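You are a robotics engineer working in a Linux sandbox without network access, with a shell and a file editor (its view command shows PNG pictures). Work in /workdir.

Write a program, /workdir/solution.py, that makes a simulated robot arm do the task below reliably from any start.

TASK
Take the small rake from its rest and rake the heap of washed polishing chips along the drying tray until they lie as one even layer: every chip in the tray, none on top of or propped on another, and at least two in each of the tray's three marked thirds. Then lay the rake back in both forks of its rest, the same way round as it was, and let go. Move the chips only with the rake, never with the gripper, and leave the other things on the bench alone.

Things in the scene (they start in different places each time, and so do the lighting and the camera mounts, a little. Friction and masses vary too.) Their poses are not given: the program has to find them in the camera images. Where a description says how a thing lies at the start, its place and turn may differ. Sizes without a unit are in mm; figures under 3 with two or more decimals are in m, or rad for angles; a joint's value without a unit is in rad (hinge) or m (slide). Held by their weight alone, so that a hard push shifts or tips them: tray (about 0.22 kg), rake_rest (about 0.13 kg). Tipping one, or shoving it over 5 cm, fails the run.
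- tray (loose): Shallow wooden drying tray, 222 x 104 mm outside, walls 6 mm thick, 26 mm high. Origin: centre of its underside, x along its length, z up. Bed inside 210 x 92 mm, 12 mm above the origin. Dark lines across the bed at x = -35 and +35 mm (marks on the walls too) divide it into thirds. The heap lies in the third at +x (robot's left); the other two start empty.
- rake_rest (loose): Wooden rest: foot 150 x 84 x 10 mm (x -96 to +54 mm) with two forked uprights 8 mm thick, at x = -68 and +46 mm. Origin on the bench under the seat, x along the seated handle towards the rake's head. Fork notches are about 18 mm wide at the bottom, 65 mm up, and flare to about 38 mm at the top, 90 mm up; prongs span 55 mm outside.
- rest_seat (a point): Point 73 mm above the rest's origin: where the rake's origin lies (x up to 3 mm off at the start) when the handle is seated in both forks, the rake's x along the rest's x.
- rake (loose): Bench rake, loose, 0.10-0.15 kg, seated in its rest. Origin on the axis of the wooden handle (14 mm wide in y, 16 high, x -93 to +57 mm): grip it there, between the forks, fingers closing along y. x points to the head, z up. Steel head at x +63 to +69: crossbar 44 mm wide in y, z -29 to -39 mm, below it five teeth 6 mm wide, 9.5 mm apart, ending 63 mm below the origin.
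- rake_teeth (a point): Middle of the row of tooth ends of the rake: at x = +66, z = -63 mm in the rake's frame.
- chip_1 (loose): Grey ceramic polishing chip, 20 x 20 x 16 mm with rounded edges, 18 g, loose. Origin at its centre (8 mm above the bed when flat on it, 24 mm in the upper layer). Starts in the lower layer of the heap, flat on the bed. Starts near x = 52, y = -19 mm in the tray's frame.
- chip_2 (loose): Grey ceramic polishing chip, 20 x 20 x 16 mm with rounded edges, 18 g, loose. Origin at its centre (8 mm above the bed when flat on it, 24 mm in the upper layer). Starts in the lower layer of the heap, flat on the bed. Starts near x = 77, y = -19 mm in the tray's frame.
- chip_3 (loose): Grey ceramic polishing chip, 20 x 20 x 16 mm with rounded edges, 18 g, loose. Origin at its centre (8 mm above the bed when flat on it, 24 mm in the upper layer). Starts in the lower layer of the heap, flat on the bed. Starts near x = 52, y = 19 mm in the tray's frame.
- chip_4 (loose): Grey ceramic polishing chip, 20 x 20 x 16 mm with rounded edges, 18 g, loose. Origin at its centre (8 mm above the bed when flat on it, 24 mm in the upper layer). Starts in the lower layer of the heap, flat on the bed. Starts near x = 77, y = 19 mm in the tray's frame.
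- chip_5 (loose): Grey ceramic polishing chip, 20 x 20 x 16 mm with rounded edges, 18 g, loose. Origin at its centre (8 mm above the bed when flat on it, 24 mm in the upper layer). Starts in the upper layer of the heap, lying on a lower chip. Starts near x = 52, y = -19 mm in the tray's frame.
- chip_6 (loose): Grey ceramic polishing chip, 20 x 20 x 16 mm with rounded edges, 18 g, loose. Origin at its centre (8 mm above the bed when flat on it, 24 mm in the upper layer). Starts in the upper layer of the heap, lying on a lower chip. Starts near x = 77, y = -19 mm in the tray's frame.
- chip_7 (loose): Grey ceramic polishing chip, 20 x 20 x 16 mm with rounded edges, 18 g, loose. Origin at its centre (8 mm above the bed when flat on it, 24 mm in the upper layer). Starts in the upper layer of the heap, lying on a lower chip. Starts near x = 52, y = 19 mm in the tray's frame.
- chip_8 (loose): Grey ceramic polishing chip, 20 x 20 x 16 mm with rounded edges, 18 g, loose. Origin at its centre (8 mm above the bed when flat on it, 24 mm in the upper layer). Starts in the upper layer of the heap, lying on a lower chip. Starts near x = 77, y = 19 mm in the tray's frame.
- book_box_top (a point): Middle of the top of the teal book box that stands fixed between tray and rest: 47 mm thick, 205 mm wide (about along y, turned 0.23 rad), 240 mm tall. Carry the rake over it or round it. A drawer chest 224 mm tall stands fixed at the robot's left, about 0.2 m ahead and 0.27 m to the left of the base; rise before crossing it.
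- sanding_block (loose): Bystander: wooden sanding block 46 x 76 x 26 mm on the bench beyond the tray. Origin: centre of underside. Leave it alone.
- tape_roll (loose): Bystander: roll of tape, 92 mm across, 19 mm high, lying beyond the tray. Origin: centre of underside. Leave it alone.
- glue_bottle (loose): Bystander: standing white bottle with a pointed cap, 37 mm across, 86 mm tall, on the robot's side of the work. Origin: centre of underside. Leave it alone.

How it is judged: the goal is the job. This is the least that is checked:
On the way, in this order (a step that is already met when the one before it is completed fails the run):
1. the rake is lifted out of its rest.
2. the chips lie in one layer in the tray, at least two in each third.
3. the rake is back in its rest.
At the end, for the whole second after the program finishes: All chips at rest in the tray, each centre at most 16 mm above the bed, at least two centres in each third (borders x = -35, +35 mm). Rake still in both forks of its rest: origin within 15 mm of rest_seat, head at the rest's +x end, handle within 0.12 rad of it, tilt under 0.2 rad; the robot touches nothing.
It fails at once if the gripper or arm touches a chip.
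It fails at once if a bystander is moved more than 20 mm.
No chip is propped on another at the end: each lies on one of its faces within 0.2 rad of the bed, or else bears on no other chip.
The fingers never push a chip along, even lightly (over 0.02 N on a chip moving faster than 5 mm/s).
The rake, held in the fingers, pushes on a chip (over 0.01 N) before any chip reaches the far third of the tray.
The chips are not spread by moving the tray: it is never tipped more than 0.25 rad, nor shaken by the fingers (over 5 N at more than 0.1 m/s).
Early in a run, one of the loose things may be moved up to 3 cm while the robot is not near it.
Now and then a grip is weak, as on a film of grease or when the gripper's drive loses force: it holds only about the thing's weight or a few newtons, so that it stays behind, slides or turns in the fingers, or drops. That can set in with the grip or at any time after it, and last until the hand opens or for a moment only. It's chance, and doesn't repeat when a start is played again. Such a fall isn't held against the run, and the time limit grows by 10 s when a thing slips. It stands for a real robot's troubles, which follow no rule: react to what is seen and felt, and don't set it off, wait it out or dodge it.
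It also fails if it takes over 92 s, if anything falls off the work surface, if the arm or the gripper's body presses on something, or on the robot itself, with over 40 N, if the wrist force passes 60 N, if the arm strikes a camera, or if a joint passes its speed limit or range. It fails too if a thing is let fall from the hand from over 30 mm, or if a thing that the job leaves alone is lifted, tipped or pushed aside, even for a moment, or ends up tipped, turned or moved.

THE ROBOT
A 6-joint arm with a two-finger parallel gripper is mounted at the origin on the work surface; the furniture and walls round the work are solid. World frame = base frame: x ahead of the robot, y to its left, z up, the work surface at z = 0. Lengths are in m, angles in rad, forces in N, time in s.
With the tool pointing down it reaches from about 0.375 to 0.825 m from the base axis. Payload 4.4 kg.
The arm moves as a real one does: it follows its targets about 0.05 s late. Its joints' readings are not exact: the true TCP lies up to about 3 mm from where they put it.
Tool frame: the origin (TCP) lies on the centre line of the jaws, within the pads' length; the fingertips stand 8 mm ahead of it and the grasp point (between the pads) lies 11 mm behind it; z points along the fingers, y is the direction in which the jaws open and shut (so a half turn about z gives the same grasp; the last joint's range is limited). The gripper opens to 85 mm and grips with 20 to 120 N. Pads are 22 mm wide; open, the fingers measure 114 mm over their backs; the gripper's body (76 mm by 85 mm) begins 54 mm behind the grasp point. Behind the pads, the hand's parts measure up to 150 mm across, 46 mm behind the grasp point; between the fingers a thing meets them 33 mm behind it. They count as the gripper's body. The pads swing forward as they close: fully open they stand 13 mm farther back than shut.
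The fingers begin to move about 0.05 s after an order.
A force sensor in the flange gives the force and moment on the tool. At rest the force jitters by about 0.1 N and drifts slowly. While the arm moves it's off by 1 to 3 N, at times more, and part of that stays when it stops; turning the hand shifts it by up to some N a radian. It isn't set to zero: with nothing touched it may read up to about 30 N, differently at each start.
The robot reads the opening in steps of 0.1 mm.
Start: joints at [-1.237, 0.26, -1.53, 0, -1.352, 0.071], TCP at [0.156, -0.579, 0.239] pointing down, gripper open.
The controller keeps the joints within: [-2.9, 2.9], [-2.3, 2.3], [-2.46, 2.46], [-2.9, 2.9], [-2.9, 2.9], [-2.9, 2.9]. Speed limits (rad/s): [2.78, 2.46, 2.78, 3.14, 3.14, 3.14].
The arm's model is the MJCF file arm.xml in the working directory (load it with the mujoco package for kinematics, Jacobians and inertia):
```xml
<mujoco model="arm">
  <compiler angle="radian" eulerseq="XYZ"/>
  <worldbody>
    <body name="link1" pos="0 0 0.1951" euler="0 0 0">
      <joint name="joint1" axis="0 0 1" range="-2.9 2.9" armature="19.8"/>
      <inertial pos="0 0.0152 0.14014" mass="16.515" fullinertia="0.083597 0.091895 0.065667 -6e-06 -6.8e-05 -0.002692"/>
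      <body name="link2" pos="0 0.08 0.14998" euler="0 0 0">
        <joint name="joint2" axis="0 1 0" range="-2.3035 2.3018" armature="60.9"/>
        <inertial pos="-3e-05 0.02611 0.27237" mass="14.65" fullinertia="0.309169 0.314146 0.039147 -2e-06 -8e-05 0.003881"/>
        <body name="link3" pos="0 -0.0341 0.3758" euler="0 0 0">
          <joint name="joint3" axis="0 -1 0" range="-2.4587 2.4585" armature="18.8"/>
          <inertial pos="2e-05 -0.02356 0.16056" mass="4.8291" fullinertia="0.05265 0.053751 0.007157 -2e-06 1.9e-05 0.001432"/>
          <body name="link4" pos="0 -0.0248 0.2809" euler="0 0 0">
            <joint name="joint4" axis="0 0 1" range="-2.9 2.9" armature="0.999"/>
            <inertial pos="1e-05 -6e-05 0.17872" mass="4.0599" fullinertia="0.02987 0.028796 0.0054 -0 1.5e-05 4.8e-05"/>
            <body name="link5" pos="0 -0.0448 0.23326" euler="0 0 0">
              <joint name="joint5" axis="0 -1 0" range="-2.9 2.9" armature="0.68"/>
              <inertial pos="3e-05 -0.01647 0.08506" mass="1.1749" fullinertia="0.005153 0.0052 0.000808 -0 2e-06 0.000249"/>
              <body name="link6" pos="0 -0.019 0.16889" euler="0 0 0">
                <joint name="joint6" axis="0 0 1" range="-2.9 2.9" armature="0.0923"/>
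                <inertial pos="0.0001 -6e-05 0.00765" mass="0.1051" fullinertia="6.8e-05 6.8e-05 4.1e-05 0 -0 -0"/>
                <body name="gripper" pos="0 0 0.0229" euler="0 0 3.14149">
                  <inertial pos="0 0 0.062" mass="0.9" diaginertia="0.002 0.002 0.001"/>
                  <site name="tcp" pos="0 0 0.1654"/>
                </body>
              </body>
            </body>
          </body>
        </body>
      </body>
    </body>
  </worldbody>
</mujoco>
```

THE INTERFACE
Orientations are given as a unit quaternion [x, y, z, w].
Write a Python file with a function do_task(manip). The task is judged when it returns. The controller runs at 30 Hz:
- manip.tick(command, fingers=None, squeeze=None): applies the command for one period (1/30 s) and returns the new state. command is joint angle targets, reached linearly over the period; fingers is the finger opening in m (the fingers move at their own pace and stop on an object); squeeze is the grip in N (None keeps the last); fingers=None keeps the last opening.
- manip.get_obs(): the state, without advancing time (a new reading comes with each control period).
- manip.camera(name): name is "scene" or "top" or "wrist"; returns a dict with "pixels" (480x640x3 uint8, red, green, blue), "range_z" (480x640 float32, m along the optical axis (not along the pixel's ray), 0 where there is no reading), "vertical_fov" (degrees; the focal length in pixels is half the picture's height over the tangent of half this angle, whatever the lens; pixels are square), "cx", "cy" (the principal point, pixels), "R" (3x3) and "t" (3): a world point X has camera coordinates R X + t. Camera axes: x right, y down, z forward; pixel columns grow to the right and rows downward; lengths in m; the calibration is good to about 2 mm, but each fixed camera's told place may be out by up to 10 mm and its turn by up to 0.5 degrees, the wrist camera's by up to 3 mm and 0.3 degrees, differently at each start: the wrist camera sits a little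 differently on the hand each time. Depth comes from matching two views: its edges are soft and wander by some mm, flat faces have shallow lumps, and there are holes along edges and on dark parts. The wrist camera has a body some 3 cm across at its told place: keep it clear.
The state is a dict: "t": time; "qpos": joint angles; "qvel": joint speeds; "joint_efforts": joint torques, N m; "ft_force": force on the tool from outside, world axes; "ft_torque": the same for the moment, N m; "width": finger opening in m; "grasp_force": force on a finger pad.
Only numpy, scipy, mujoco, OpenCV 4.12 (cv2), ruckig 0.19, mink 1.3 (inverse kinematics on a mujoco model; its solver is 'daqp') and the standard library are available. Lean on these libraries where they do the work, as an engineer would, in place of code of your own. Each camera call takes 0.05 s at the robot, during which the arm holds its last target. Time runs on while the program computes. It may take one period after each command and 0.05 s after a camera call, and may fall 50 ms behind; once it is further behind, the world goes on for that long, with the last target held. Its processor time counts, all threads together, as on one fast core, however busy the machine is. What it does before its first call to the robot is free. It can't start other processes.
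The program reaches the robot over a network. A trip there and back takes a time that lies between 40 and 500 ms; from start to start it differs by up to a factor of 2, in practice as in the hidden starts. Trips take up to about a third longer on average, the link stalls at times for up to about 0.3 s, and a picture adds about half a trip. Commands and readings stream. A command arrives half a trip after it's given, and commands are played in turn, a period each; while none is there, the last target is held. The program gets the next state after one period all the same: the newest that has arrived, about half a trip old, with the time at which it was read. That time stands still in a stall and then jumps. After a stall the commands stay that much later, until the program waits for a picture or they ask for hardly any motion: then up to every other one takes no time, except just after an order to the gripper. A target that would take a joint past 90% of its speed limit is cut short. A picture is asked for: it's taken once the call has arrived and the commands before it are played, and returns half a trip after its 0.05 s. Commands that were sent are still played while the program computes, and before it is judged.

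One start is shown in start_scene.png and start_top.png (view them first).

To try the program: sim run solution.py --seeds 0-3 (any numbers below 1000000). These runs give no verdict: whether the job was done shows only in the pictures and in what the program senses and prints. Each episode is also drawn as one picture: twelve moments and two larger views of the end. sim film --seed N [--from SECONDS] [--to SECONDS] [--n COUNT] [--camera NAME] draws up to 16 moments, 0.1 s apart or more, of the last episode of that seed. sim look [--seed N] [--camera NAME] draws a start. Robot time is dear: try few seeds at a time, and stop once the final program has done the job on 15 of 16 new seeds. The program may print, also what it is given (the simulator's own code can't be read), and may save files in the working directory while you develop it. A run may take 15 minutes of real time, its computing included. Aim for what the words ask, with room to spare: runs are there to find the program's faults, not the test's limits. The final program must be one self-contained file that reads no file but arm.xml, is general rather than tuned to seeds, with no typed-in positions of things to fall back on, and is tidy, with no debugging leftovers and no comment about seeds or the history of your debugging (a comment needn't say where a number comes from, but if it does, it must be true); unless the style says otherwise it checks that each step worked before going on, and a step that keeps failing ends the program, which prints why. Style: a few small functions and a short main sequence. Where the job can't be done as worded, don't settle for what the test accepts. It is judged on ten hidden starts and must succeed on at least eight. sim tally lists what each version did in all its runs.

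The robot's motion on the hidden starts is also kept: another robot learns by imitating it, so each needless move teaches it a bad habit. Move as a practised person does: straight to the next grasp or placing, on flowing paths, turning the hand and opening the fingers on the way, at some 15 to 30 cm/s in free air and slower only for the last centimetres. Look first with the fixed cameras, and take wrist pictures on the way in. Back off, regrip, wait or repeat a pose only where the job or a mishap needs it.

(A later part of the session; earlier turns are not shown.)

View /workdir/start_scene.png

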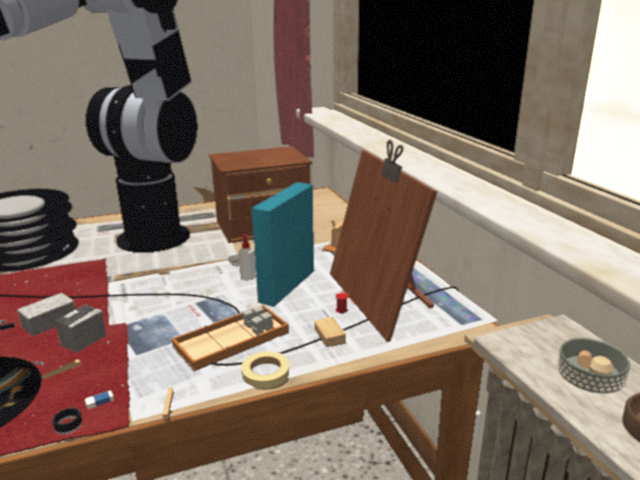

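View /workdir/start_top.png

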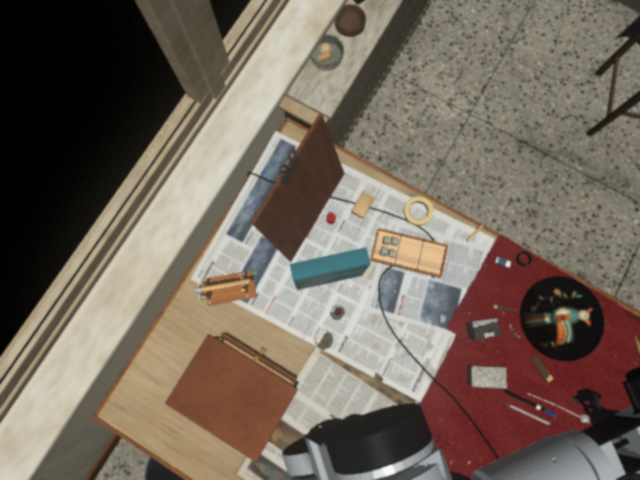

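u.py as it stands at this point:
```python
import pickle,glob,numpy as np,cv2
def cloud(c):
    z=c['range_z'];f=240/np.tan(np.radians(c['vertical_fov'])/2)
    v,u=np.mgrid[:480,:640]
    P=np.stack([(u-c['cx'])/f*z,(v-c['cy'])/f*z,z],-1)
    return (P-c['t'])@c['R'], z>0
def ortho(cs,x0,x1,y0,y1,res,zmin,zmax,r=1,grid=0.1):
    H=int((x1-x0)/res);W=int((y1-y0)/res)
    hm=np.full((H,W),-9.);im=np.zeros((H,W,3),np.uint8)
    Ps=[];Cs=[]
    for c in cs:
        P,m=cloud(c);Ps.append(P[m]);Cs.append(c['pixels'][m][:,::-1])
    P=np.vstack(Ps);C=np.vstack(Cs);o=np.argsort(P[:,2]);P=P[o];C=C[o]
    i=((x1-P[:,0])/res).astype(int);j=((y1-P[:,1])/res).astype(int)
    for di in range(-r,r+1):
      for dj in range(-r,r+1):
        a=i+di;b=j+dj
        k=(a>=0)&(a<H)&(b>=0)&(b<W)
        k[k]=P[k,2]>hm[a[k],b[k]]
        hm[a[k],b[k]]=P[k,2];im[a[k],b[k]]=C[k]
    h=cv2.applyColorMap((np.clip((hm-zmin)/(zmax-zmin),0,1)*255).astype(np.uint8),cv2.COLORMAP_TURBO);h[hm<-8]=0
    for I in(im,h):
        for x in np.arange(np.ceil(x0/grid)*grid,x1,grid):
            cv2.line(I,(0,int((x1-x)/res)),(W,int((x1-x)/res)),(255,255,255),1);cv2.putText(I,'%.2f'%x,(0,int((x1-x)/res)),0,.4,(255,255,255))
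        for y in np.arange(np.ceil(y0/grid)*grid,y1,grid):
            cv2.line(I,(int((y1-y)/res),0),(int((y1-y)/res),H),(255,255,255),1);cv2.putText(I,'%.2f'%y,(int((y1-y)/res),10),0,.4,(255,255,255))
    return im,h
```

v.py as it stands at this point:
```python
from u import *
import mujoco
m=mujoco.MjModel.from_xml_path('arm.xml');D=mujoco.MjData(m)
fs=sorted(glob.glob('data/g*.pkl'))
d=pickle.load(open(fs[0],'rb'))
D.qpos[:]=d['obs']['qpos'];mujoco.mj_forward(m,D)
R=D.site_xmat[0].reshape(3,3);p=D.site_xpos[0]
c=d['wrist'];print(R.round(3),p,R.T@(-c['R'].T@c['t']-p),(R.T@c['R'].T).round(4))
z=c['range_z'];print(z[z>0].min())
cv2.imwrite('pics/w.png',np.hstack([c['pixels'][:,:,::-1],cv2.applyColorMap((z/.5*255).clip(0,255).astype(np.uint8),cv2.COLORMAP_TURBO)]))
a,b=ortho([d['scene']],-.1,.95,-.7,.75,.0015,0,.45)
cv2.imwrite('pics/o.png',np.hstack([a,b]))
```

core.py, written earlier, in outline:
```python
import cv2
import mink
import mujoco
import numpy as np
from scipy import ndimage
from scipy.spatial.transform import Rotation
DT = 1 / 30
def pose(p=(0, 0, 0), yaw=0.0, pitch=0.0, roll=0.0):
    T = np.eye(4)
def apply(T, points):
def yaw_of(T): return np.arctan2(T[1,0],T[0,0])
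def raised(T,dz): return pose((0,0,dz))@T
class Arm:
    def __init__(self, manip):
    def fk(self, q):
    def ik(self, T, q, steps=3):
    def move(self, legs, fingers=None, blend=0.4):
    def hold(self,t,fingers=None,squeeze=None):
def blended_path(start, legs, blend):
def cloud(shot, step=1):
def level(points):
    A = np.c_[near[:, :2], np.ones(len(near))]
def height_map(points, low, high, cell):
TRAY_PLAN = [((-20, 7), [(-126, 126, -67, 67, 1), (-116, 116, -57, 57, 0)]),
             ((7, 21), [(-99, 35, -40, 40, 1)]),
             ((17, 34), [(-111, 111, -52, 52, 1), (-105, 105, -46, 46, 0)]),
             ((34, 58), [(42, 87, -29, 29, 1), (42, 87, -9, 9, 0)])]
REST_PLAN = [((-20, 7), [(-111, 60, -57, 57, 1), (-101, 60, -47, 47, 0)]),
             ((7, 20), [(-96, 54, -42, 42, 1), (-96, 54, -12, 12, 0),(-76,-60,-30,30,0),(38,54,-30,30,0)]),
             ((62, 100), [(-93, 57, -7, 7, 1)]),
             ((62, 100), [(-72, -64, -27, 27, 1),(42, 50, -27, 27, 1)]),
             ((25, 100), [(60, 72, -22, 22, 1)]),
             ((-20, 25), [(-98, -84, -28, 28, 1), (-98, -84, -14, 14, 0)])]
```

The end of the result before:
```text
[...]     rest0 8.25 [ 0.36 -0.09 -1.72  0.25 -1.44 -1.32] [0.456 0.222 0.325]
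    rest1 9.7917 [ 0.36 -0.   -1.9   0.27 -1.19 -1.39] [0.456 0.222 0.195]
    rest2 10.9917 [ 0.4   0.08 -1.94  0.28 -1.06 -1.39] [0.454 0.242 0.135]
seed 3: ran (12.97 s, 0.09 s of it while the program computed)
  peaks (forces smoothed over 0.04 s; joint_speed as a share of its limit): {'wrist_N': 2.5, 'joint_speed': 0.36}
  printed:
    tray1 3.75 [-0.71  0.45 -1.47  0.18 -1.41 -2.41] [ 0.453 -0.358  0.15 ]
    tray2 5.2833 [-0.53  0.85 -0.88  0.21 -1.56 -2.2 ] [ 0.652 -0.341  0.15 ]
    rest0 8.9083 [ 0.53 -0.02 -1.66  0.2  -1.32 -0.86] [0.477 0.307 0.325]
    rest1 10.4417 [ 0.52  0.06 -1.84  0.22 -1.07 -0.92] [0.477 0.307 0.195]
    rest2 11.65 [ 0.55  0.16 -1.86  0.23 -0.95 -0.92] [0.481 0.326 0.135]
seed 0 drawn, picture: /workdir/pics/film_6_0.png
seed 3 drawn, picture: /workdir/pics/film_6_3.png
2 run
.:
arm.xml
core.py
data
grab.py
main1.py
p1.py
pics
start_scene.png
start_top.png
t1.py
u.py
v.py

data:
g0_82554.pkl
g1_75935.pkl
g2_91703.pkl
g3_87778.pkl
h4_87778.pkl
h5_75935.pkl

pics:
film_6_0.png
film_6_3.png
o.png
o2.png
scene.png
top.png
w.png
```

```bash
cd /workdir; cat > v.py <<'E'
from u import *
rows=[]
for f in sorted(glob.glob('data/h*.pkl')):
    d=pickle.load(open(f,'rb'))
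    rows.append(np.hstack([d[n]['pixels'][:,:,::-1] for n in('tray1','tray2','rest0')]))
    rows.append(np.hstack([d[n]['pixels'][:,:,::-1] for n in('rest1','rest2')]+[cv2.applyColorMap((d['rest2']['range_z']/.35*255).clip(0,255).astype(np.uint8),cv2.COLORMAP_TURBO)]))
cv2.imwrite('pics/w.png',np.vstack(rows))
E
python v.py
```

View /workdir/pics/w.png

View /workdir/pics/film_6_3.png

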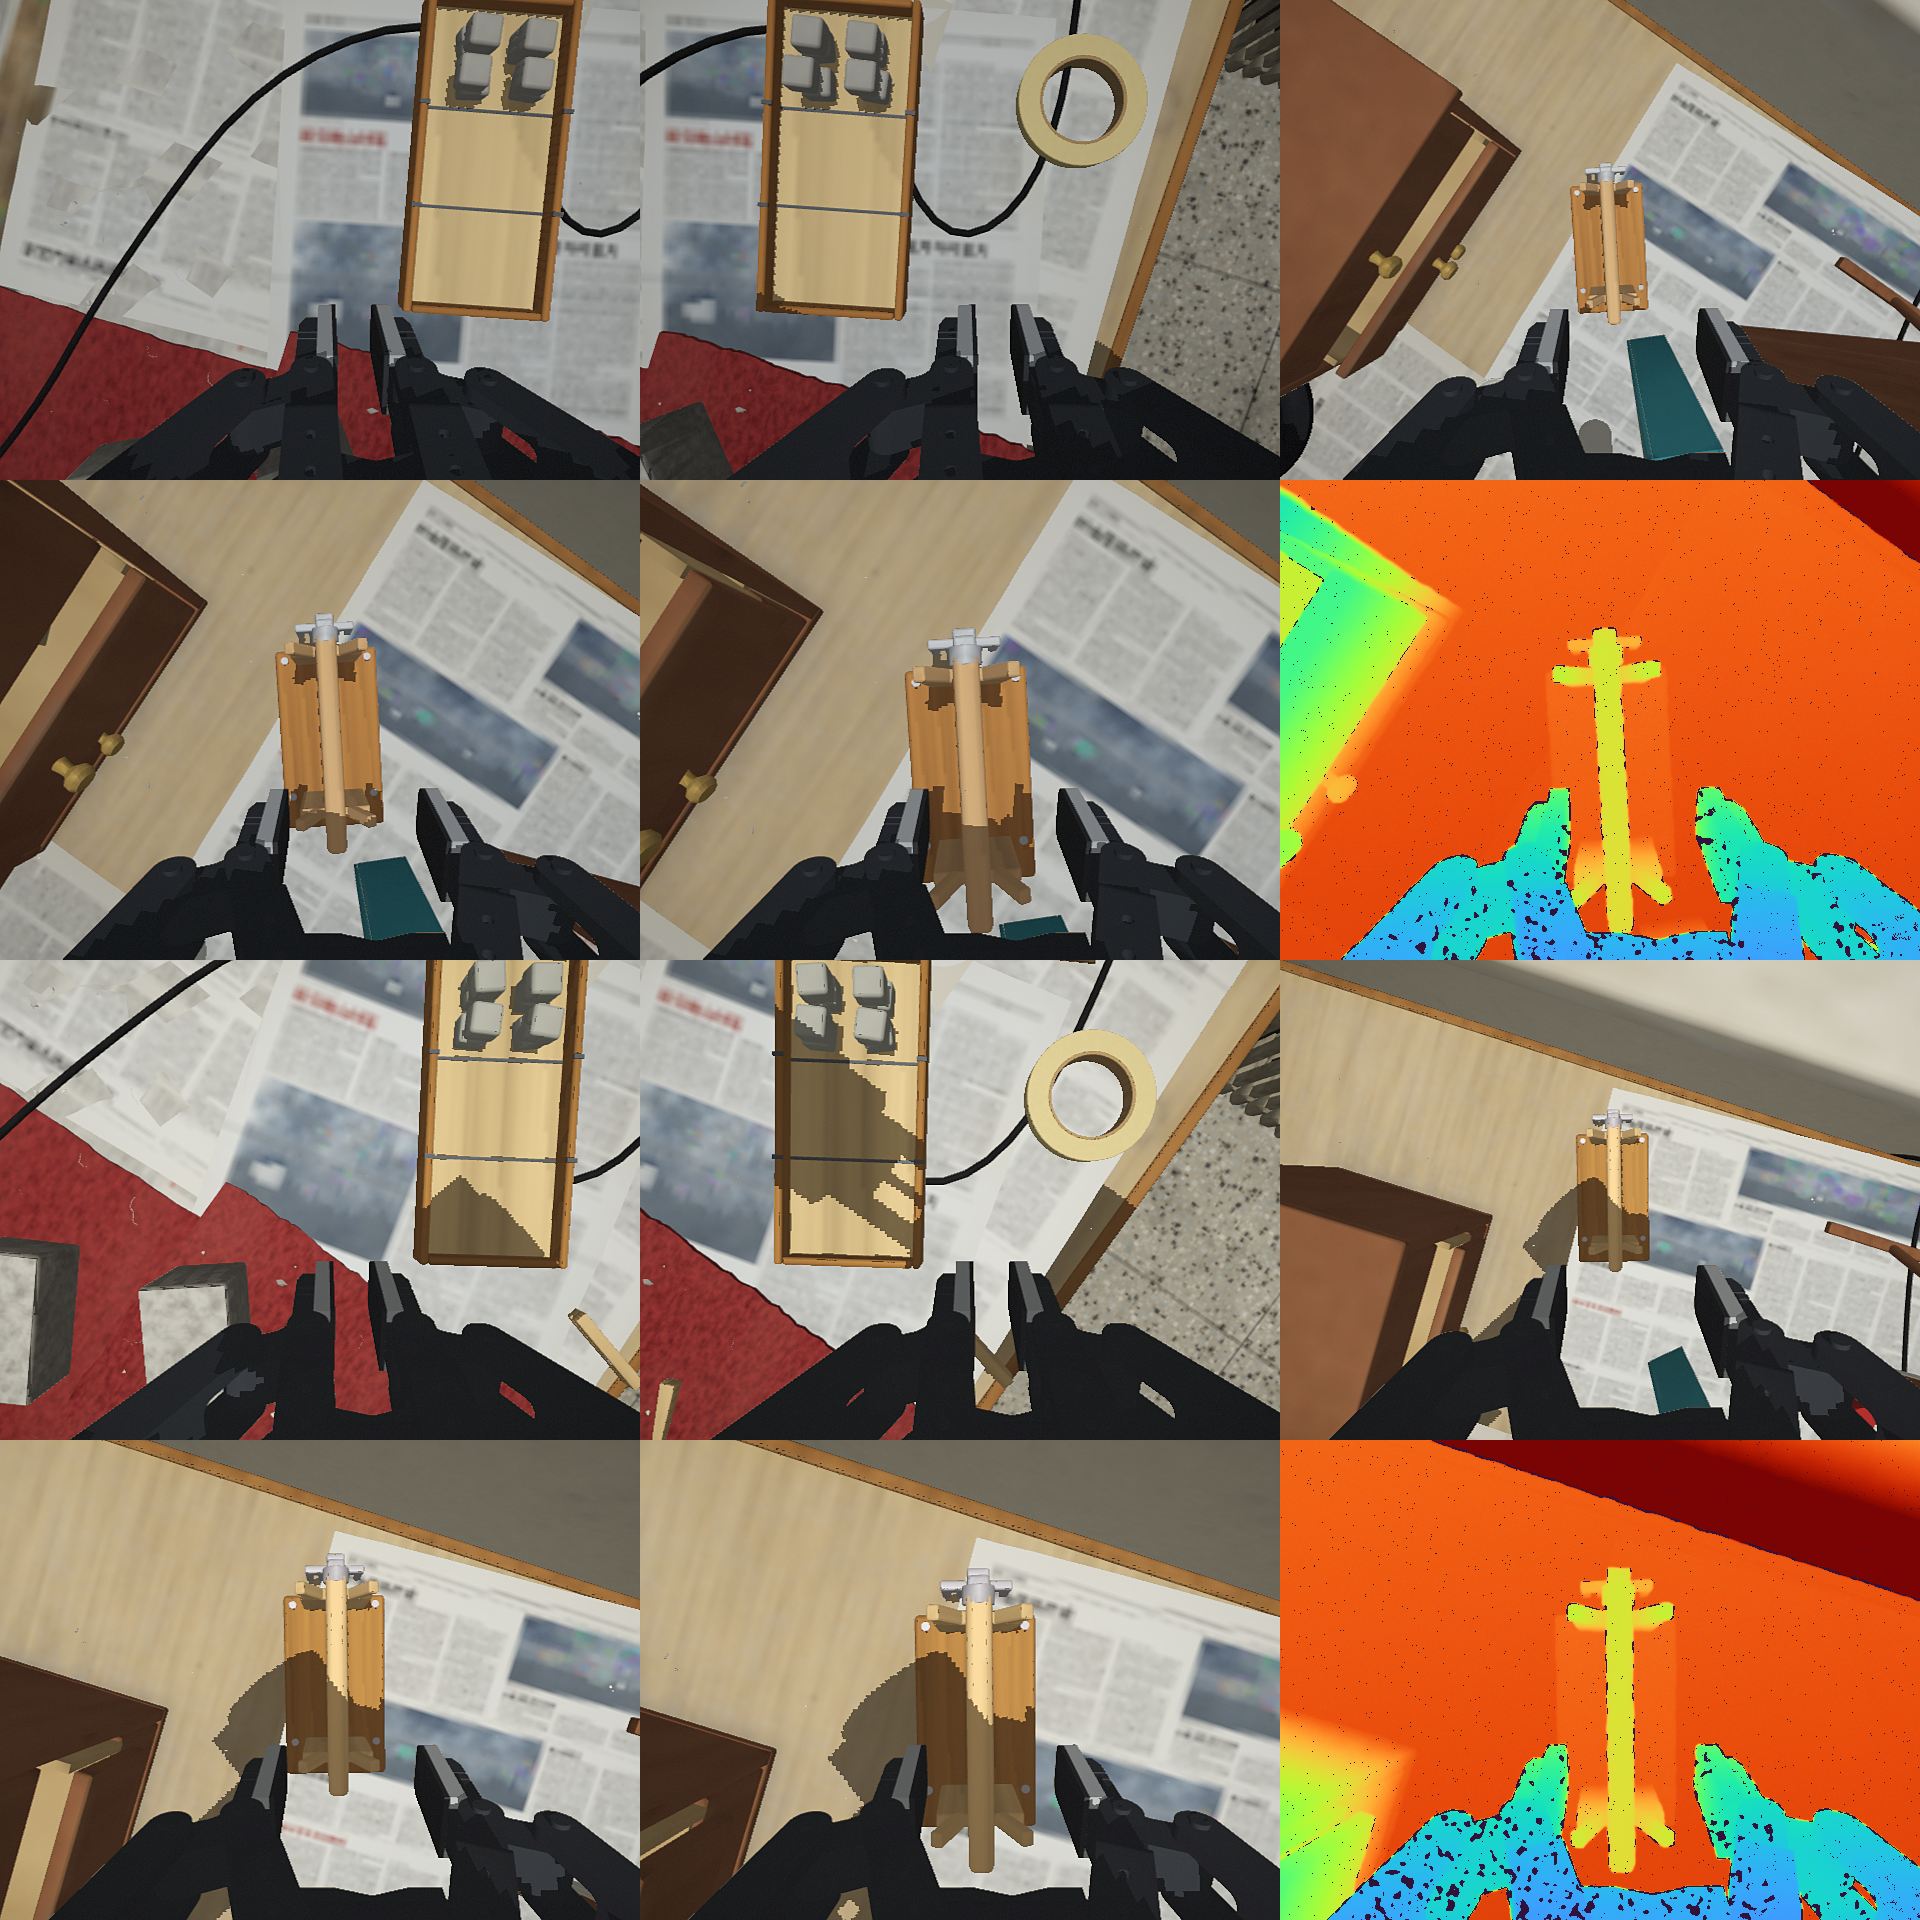

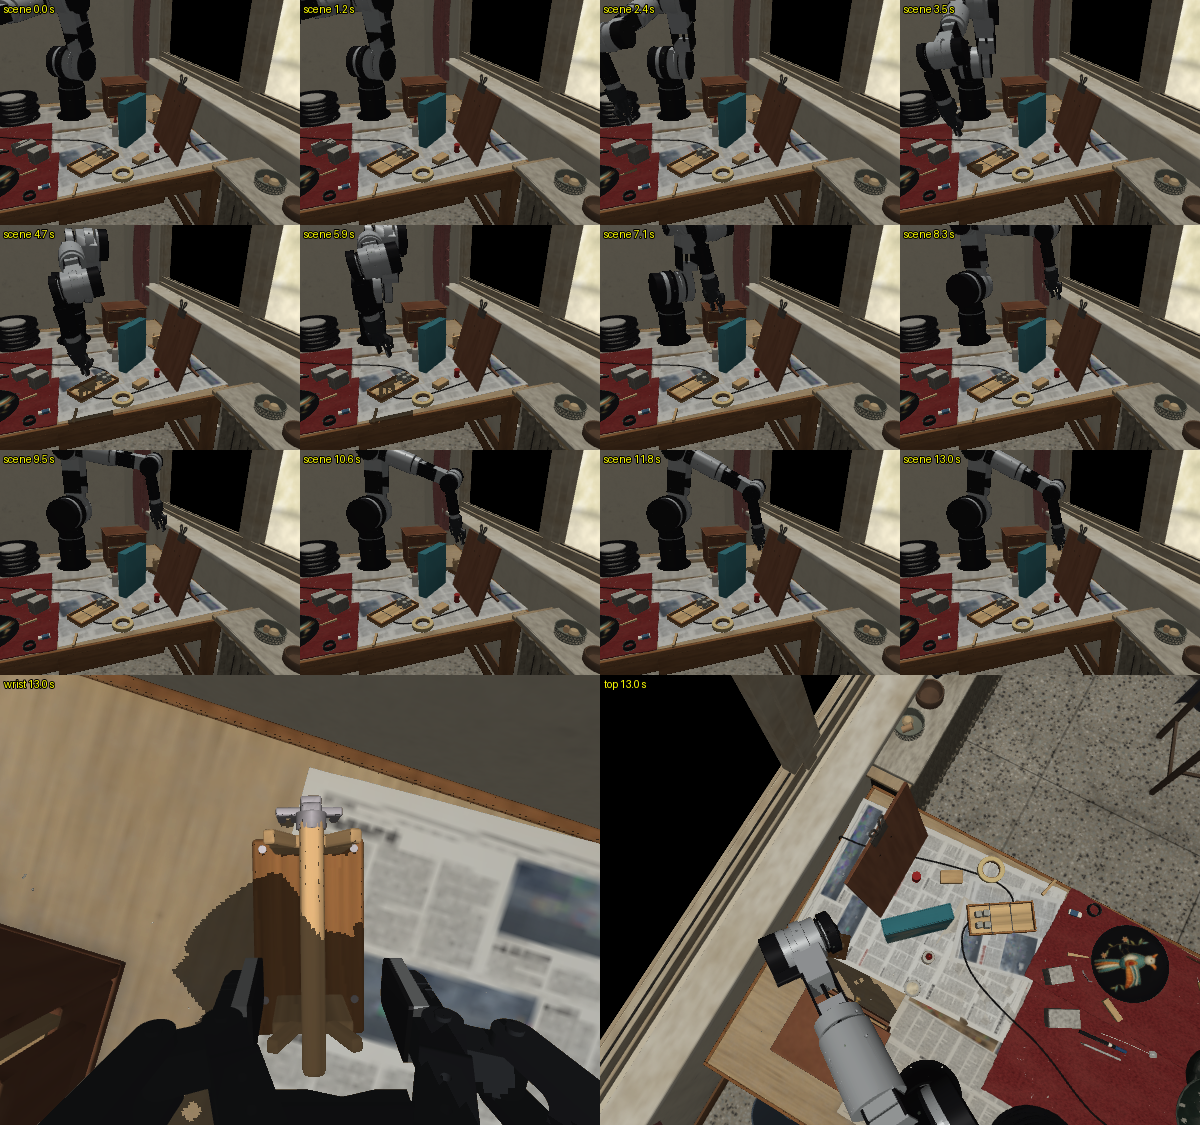

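```bash
cd /workdir; cat > v.py <<'E'
from core import *
import pickle,glob
def hm(P,lo,hi,z0,z1,cell=.001,s=4):
    h=height_map(P,np.array(lo),hi,cell)
    im=cv2.applyColorMap((np.nan_to_num((h-z0)/(z1-z0)).clip(0,1)*255).astype(np.uint8),cv2.COLORMAP_TURBO);im[np.isnan(h)]=0
    return cv2.resize(im.transpose(1,0,2)[::-1],None,fx=s,fy=s,interpolation=0)
rows=[]
for f in sorted(glob.glob('data/h*.pkl')):
    d=pickle.load(open(f,'rb'))
    a=[hm(apply(inv(d['tray']),cloud(d[n])),[-.12,-.07],[.12,.07],0,.05) for n in('tray1','tray2')]
    rows.append(np.hstack(a))
    a=[hm(apply(inv(d['rest']),cloud(d[n])),[-.12,-.07],[.12,.07],0,.1) for n in('rest1','rest2')]
    rows.append(np.hstack(a))
    for n in ('tray1','tray2','rest0','rest1','rest2'):
        P=cloud(d[n]);L=level(P);k=np.abs(L[:,2])<.003
        print(n,np.median(P[k,2]).round(4),L[k,2].std().round(4),np.linalg.lstsq(np.c_[P[k,:2],np.ones(k.sum())],P[k,2],rcond=None)[0].round(4),(inv(d[n]['T'])@np.r_[-d[n]['R'].T@d[n]['t'],1]).round(4))
cv2.imwrite('pics/w.png',np.vstack(rows))
cv2.imwrite('pics/z.png',np.hstack([cv2.resize(d['rest2']['pixels'][110:250,270:410,::-1],None,fx=6,fy=6),cv2.resize(d['tray2']['pixels'][0:140,140:280,::-1],None,fx=6,fy=6)]))
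E
python v.py
```

View /workdir/pics/w.png

View /workdir/pics/z.png

```text
tray1 0.0041 0.0011 [-0.0037 -0.0024  0.0051] [ 0.0804 -0.0097 -0.1378  1.    ]
tray2 0.004 0.001 [-0.0082  0.004   0.0096] [ 0.0813 -0.0091 -0.1419  1.    ]
rest0 0.0023 0.001 [-0.0042 -0.0014  0.0047] [ 0.0803 -0.0108 -0.1353  1.    ]
rest1 0.0023 0.0009 [-0.0034 -0.0009  0.0042] [ 0.0795 -0.0095 -0.1344  1.    ]
rest2 0.0023 0.0009 [-0.0022 -0.0004  0.0034] [ 0.0794 -0.0098 -0.1354  1.    ]
tray1 0.0052 0.0012 [-0.0027 -0.0051  0.0049] [ 0.0802 -0.0094 -0.1376  1.    ]
tray2 0.0048 0.0015 [-0.0075 -0.0057  0.008 ] [ 0.0823 -0.009  -0.1407  1.    ]
rest0 0.0033 0.001 [-0.0039 -0.0011  0.0055] [ 0.079  -0.0104 -0.136   1.    ]
rest1 0.0032 0.0009 [-0.003  -0.0013  0.005 ] [ 0.0792 -0.0093 -0.1339  1.    ]
rest2 0.003 0.0008 [-0.0027 -0.0018  0.0049] [ 0.081  -0.0098 -0.1368  1.    ]
```

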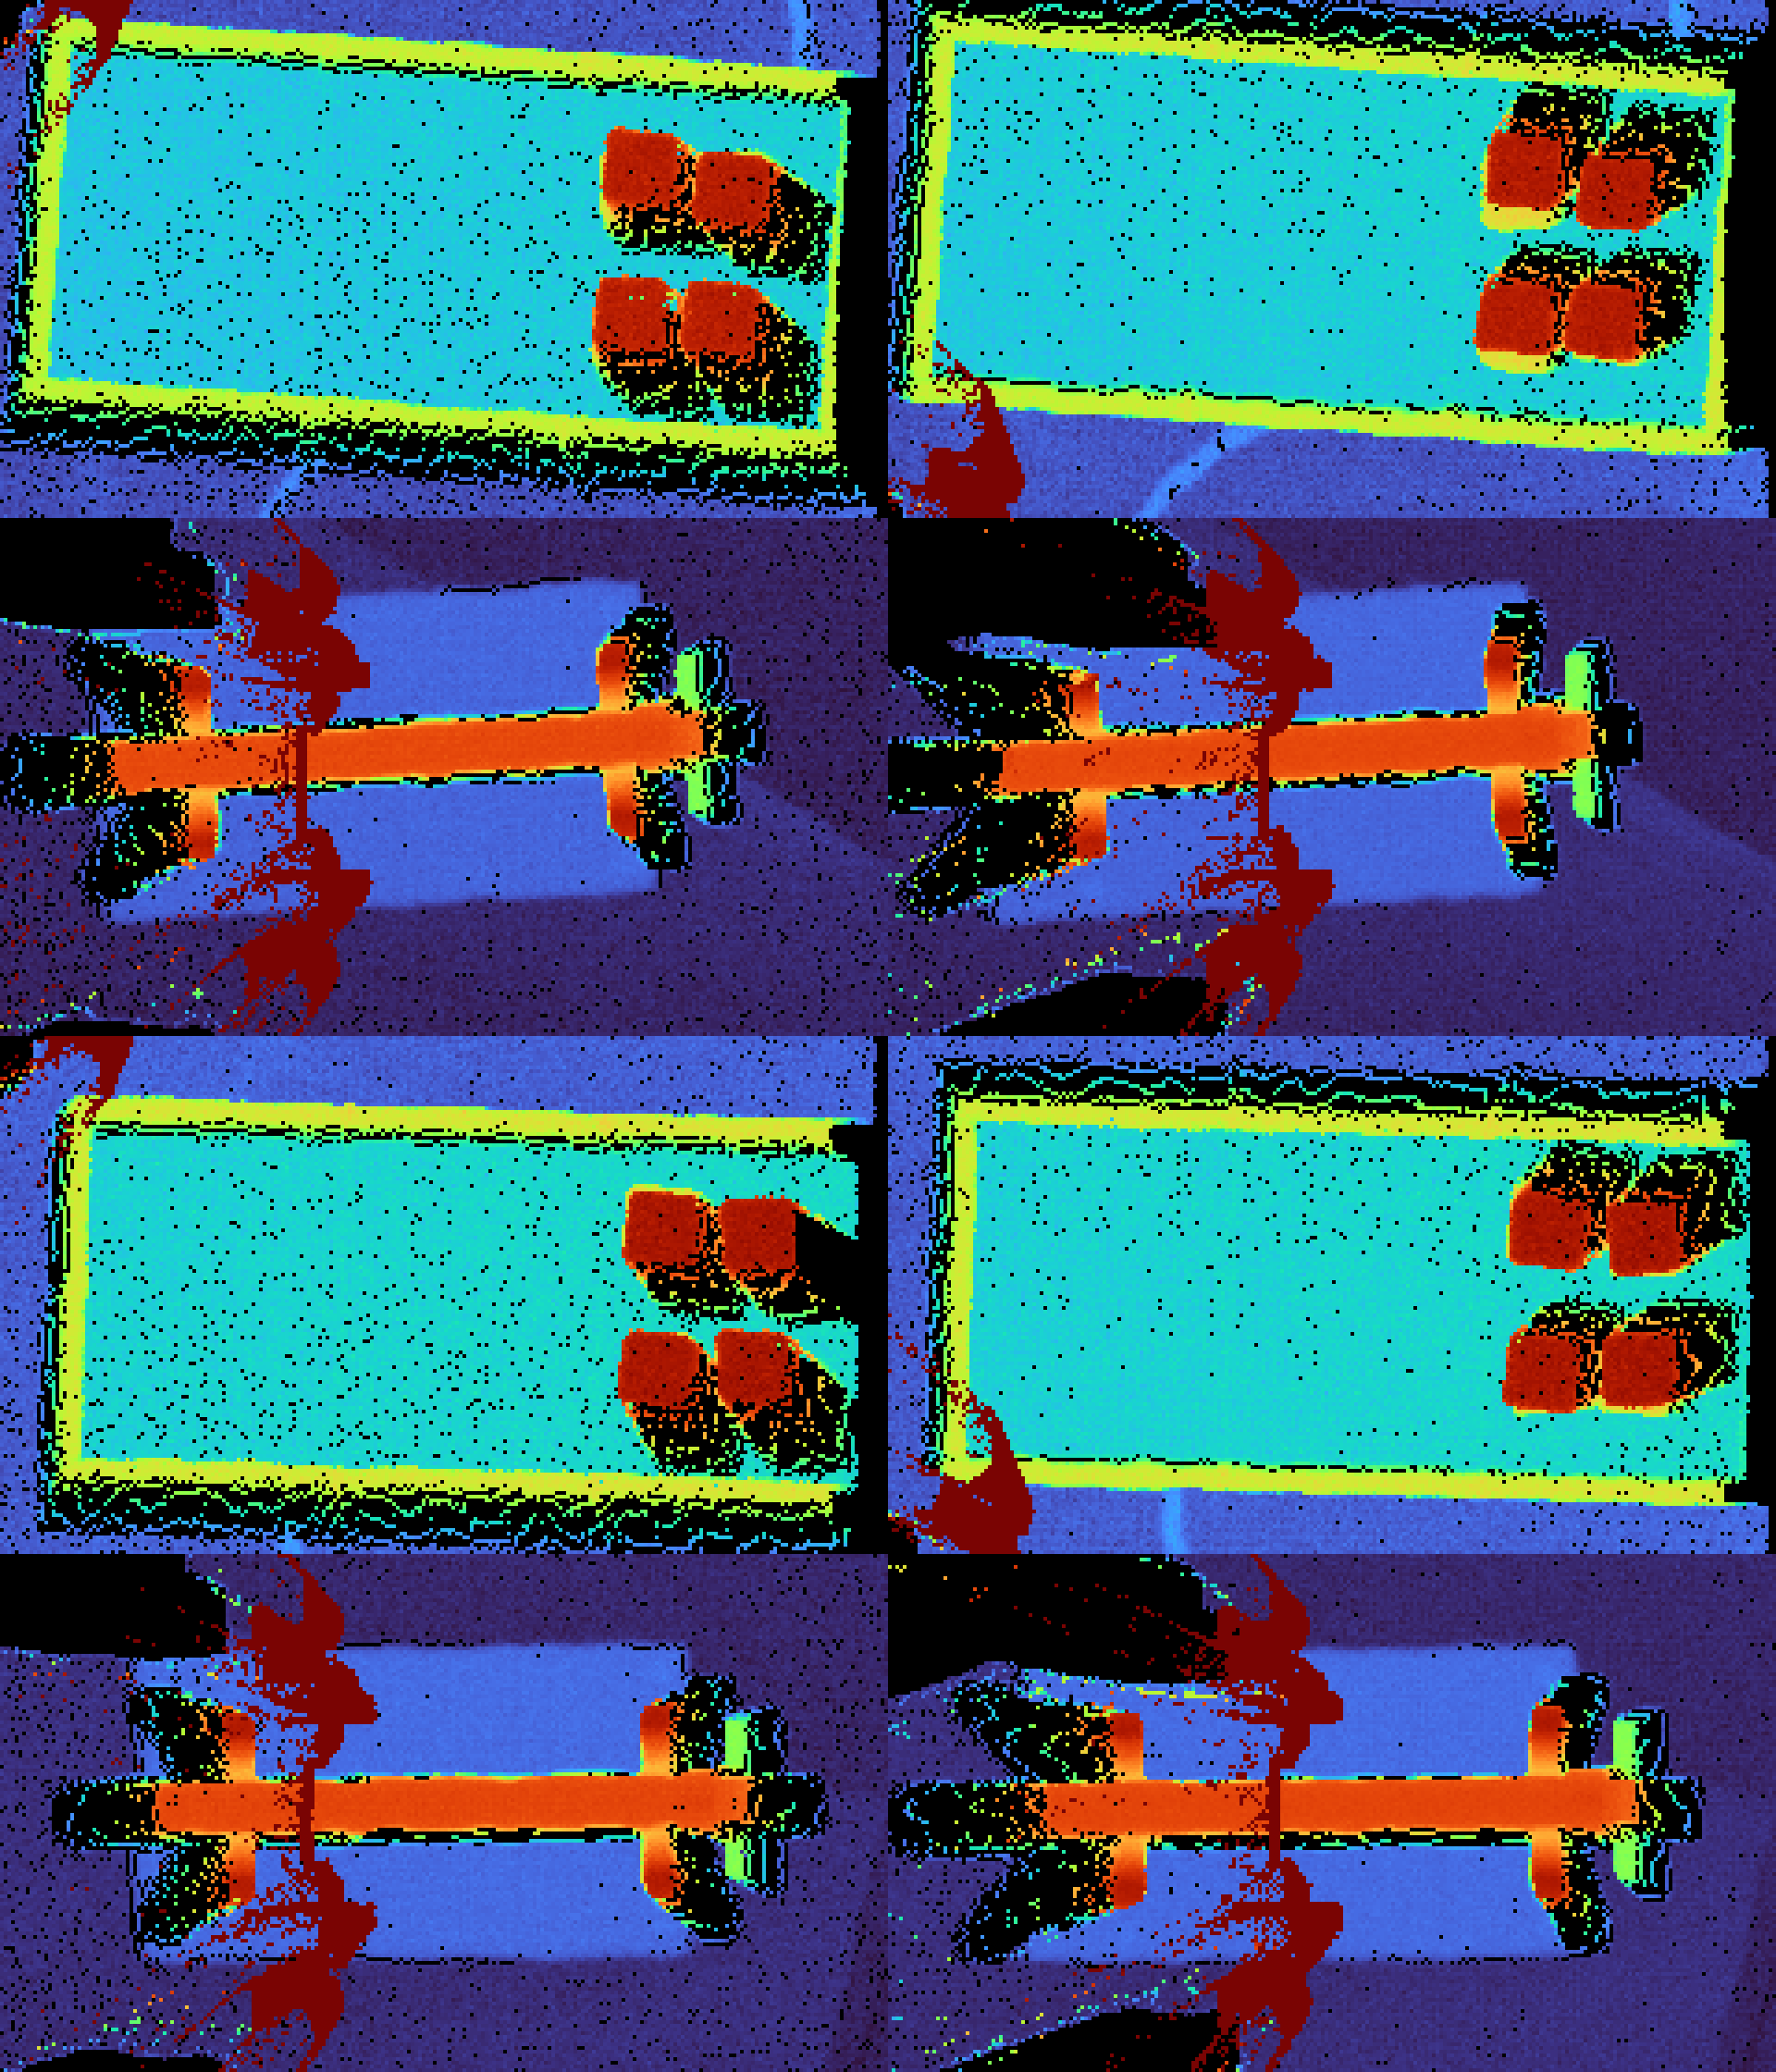

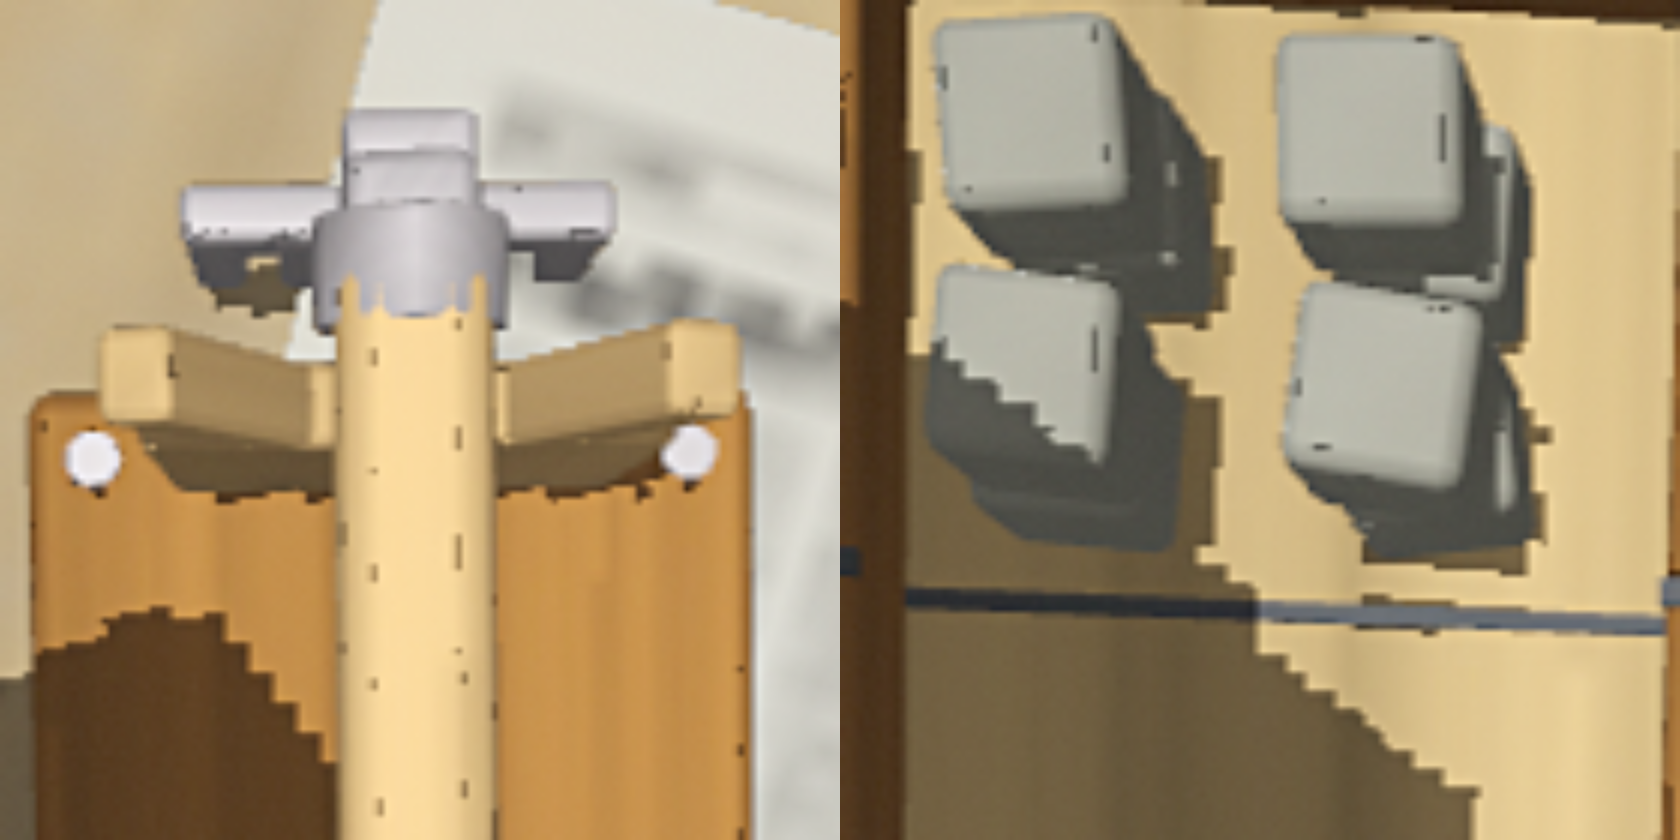

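```bash
cd /workdir; cat > mysim.py <<'E'
import mujoco,numpy as np,itertools
from scipy.spatial.transform import Rotation as Ro
def chipmesh(r=.0015):
    v=[]
    for s in itertools.product((-1,1),repeat=3):
        c=np.array(s)*(np.array([.01,.01,.008])-r)
        for d in [(1,0,0),(0,1,0),(0,0,1),(.707,.707,0),(.707,0,.707),(0,.707,.707)]:
            v.append(c+r*np.array(d)*s)
    return ' '.join('%.5f'%x for x in np.ravel(v))
class Sim:
    def __init__(s,seed,mesh=None):
        g=s.g=np.random.default_rng(seed); mu=g.uniform(.3,.9); s.mu=mu
        if mesh is None: mesh=seed%2
        ch=''
        for x in(52,77):
          for y in(-19,19):
            c=np.array([x,y])+g.uniform(-1,1,2)*[1.5,3]
            for z in(8,24.1):
                p=c+g.uniform(-1,1,2)*[1,3]*(z>10)
                ch+=f'<body pos="{p[0]/1e3} {p[1]/1e3} {z/1e3}" euler="0 0 {g.uniform(-.15,.15)}"><freejoint/><geom '+('type="mesh" mesh="c"' if mesh else 'type="box" size=".01 .01 .008"')+f' mass=".018" friction="{mu*g.uniform(.8,1.1)}"/></body>'
        teeth=''.join(f'<geom type="box" size=".003 .003 .012" pos="0 {k*.0095} .012" friction=".3"/>' for k in range(-2,3))
        s.m=m=mujoco.MjModel.from_xml_string(f'''<mujoco><compiler angle="radian"/><option timestep=".002" cone="elliptic" impratio="5" integrator="implicitfast"><flag multiccd="enable"/></option>
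<default><geom solref=".005 1"/></default><asset><mesh name="c" vertex="{chipmesh()}"/></asset><worldbody>
<geom type="box" size=".111 .052 .006" pos="0 0 -.006" friction="{g.uniform(.3,.9)}"/>
<geom type="box" size=".111 .003 .007" pos="0 .049 .007" friction=".5"/><geom type="box" size=".111 .003 .007" pos="0 -.049 .007" friction=".5"/>
<geom type="box" size=".003 .052 .007" pos=".108 0 .007" friction=".5"/><geom type="box" size=".003 .052 .007" pos="-.108 0 .007" friction=".5"/>
<body gravcomp="1"><joint name="x" type="slide" axis="1 0 0" armature="1"/><joint name="y" type="slide" axis="0 1 0" armature="1"/><joint name="z" type="slide" axis="0 0 1" armature="1"/>{teeth}<geom type="box" size=".003 .022 .005" pos="0 0 .029" friction=".3"/></body>
{ch}</worldbody><actuator><position joint="x" kp="10000" kv="200"/><position joint="y" kp="10000" kv="200"/><position joint="z" kp="10000" kv="200"/></actuator></mujoco>''')
        s.d=mujoco.MjData(m); s.p=np.array([.1,0,.06]); s.d.qpos[:3]=s.p; s.d.ctrl[:]=s.p; s.fmax=0
        s.err=np.zeros(3)
        s.wait(.2)
    def wait(s,t): mujoco.mj_step(s.m,s.d,int(t/.002))
    def go(s,p,v):
        p=np.array(p)/1e3+s.err/1e3;n=int(np.linalg.norm(p-s.p)/v/.01)+1
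        for k in range(1,n+1):
            s.d.ctrl[:]=s.p+(p-s.p)*k/n; mujoco.mj_step(s.m,s.d,5)
            s.fmax=max(s.fmax,np.abs(s.d.qfrc_constraint[:3]).max())
        s.p=p
    def stroke(s,y,x0,x1,h,v=.06):
        s.go((x0,y,45),1);s.wait(.1);s.go((x0,y,h),.1);s.go((x1,y,h),v);s.go((x1-3*np.sign(x1-x0),y,h+3),.05);s.go((x1-3*np.sign(x1-x0),y,45),.1);s.wait(.2)
    def chips(s):
        q=s.d.qpos[3:].reshape(8,7);R=Ro.from_quat(q[:,[4,5,6,3]]).as_matrix()
        tilt=np.arccos(np.abs(R[:,2,:]).max(1).clip(0,1))
        return q[:,:3]*1e3,R,tilt
    def level(s):
        p,R,t=s.chips(); return (p[:,2]<12).all() and (t<.2).all() and (np.abs(p[:,:2])<[105,46]).all()
    def done(s):
        p=s.chips()[0]; return s.level() and np.histogram(p[:,0],[-105,-35,35,105])[0].min()>=2
E
cat > e1.py <<'E'
from mysim import *
from multiprocessing import Pool
def f(a):
    seed,h,v,x1=a;s=Sim(seed)
    for y in(-19,19): s.stroke(y,98,x1,h,v)
    p,R,t=s.chips();l=s.level()
    s.stroke(19,97,-10,4,.08)
    return l,(t>.2).sum(),(p[:,2]>16).sum(),s.level(),s.done(),s.fmax,p[::2,0].mean(),p[1::2,0].min(),p[1::2,0].max(),(np.abs(p[:,2]-10)<.6).sum()
with Pool(4) as P:
  for h in(17.5,19,22,25):
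    for v in(.04,.08,.15):
        print(h,v,np.mean(P.map(f,[(k,h,v,-10) for k in range(40)]),0).round(2))
E
time python e1.py
```

```text
17.5 0.04 [ 9.800e-01  2.000e-02  0.000e+00  1.000e+00  9.800e-01  5.930e+00
  6.288e+01 -2.530e+01  1.202e+01  9.200e-01]
17.5 0.08 [ 9.500e-01  5.000e-02  0.000e+00  9.800e-01  9.500e-01  8.560e+00
  6.291e+01 -3.377e+01 -1.600e-01  1.320e+00]
17.5 0.15 [ 9.800e-01  0.000e+00  2.000e-02  9.800e-01  8.800e-01  1.130e+01
  6.137e+01 -3.519e+01  1.790e+00  1.600e+00]
19 0.04 [ 9.500e-01  2.000e-02  2.000e-02  9.500e-01  9.200e-01  1.017e+01
  6.218e+01 -2.483e+01  1.444e+01  9.000e-01]
19 0.08 [ 8.800e-01  5.000e-02  8.000e-02  9.200e-01  8.500e-01  1.129e+01
  6.041e+01 -2.918e+01  7.300e+00  9.800e-01]
19 0.15 [ 9.500e-01  5.000e-02  0.000e+00  9.800e-01  8.200e-01  1.142e+01
  6.185e+01 -3.185e+01  2.410e+00  1.450e+00]
22 0.04 [ 0.88  0.12  0.    1.    0.92  5.19 61.86 -9.11 26.97  2.08]
22 0.08 [  0.8    0.2    0.08   0.92   0.7    7.98  59.41 -17.31  19.93   2.2 ]
22 0.15 [  0.92   0.08   0.     0.98   0.8    9.06  61.33 -20.66  12.06   2.22]
25 0.04 [  0.82   0.12   0.1    0.85   0.8    3.3   58.08 -10.48  28.8    1.55]
25 0.08 [ 9.000e-01  8.000e-02  2.000e-02  9.500e-01  8.000e-01  3.820e+00
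  5.938e+01 -1.375e+01  2.430e+01  1.750e+00]
25 0.15 [ 8.500e-01  1.500e-01  5.000e-02  9.800e-01  8.000e-01  3.880e+00
  5.987e+01 -1.562e+01  1.961e+01  2.120e+00]

real	0m33.242s
user	1m54.367s
sys	0m0.114s
```

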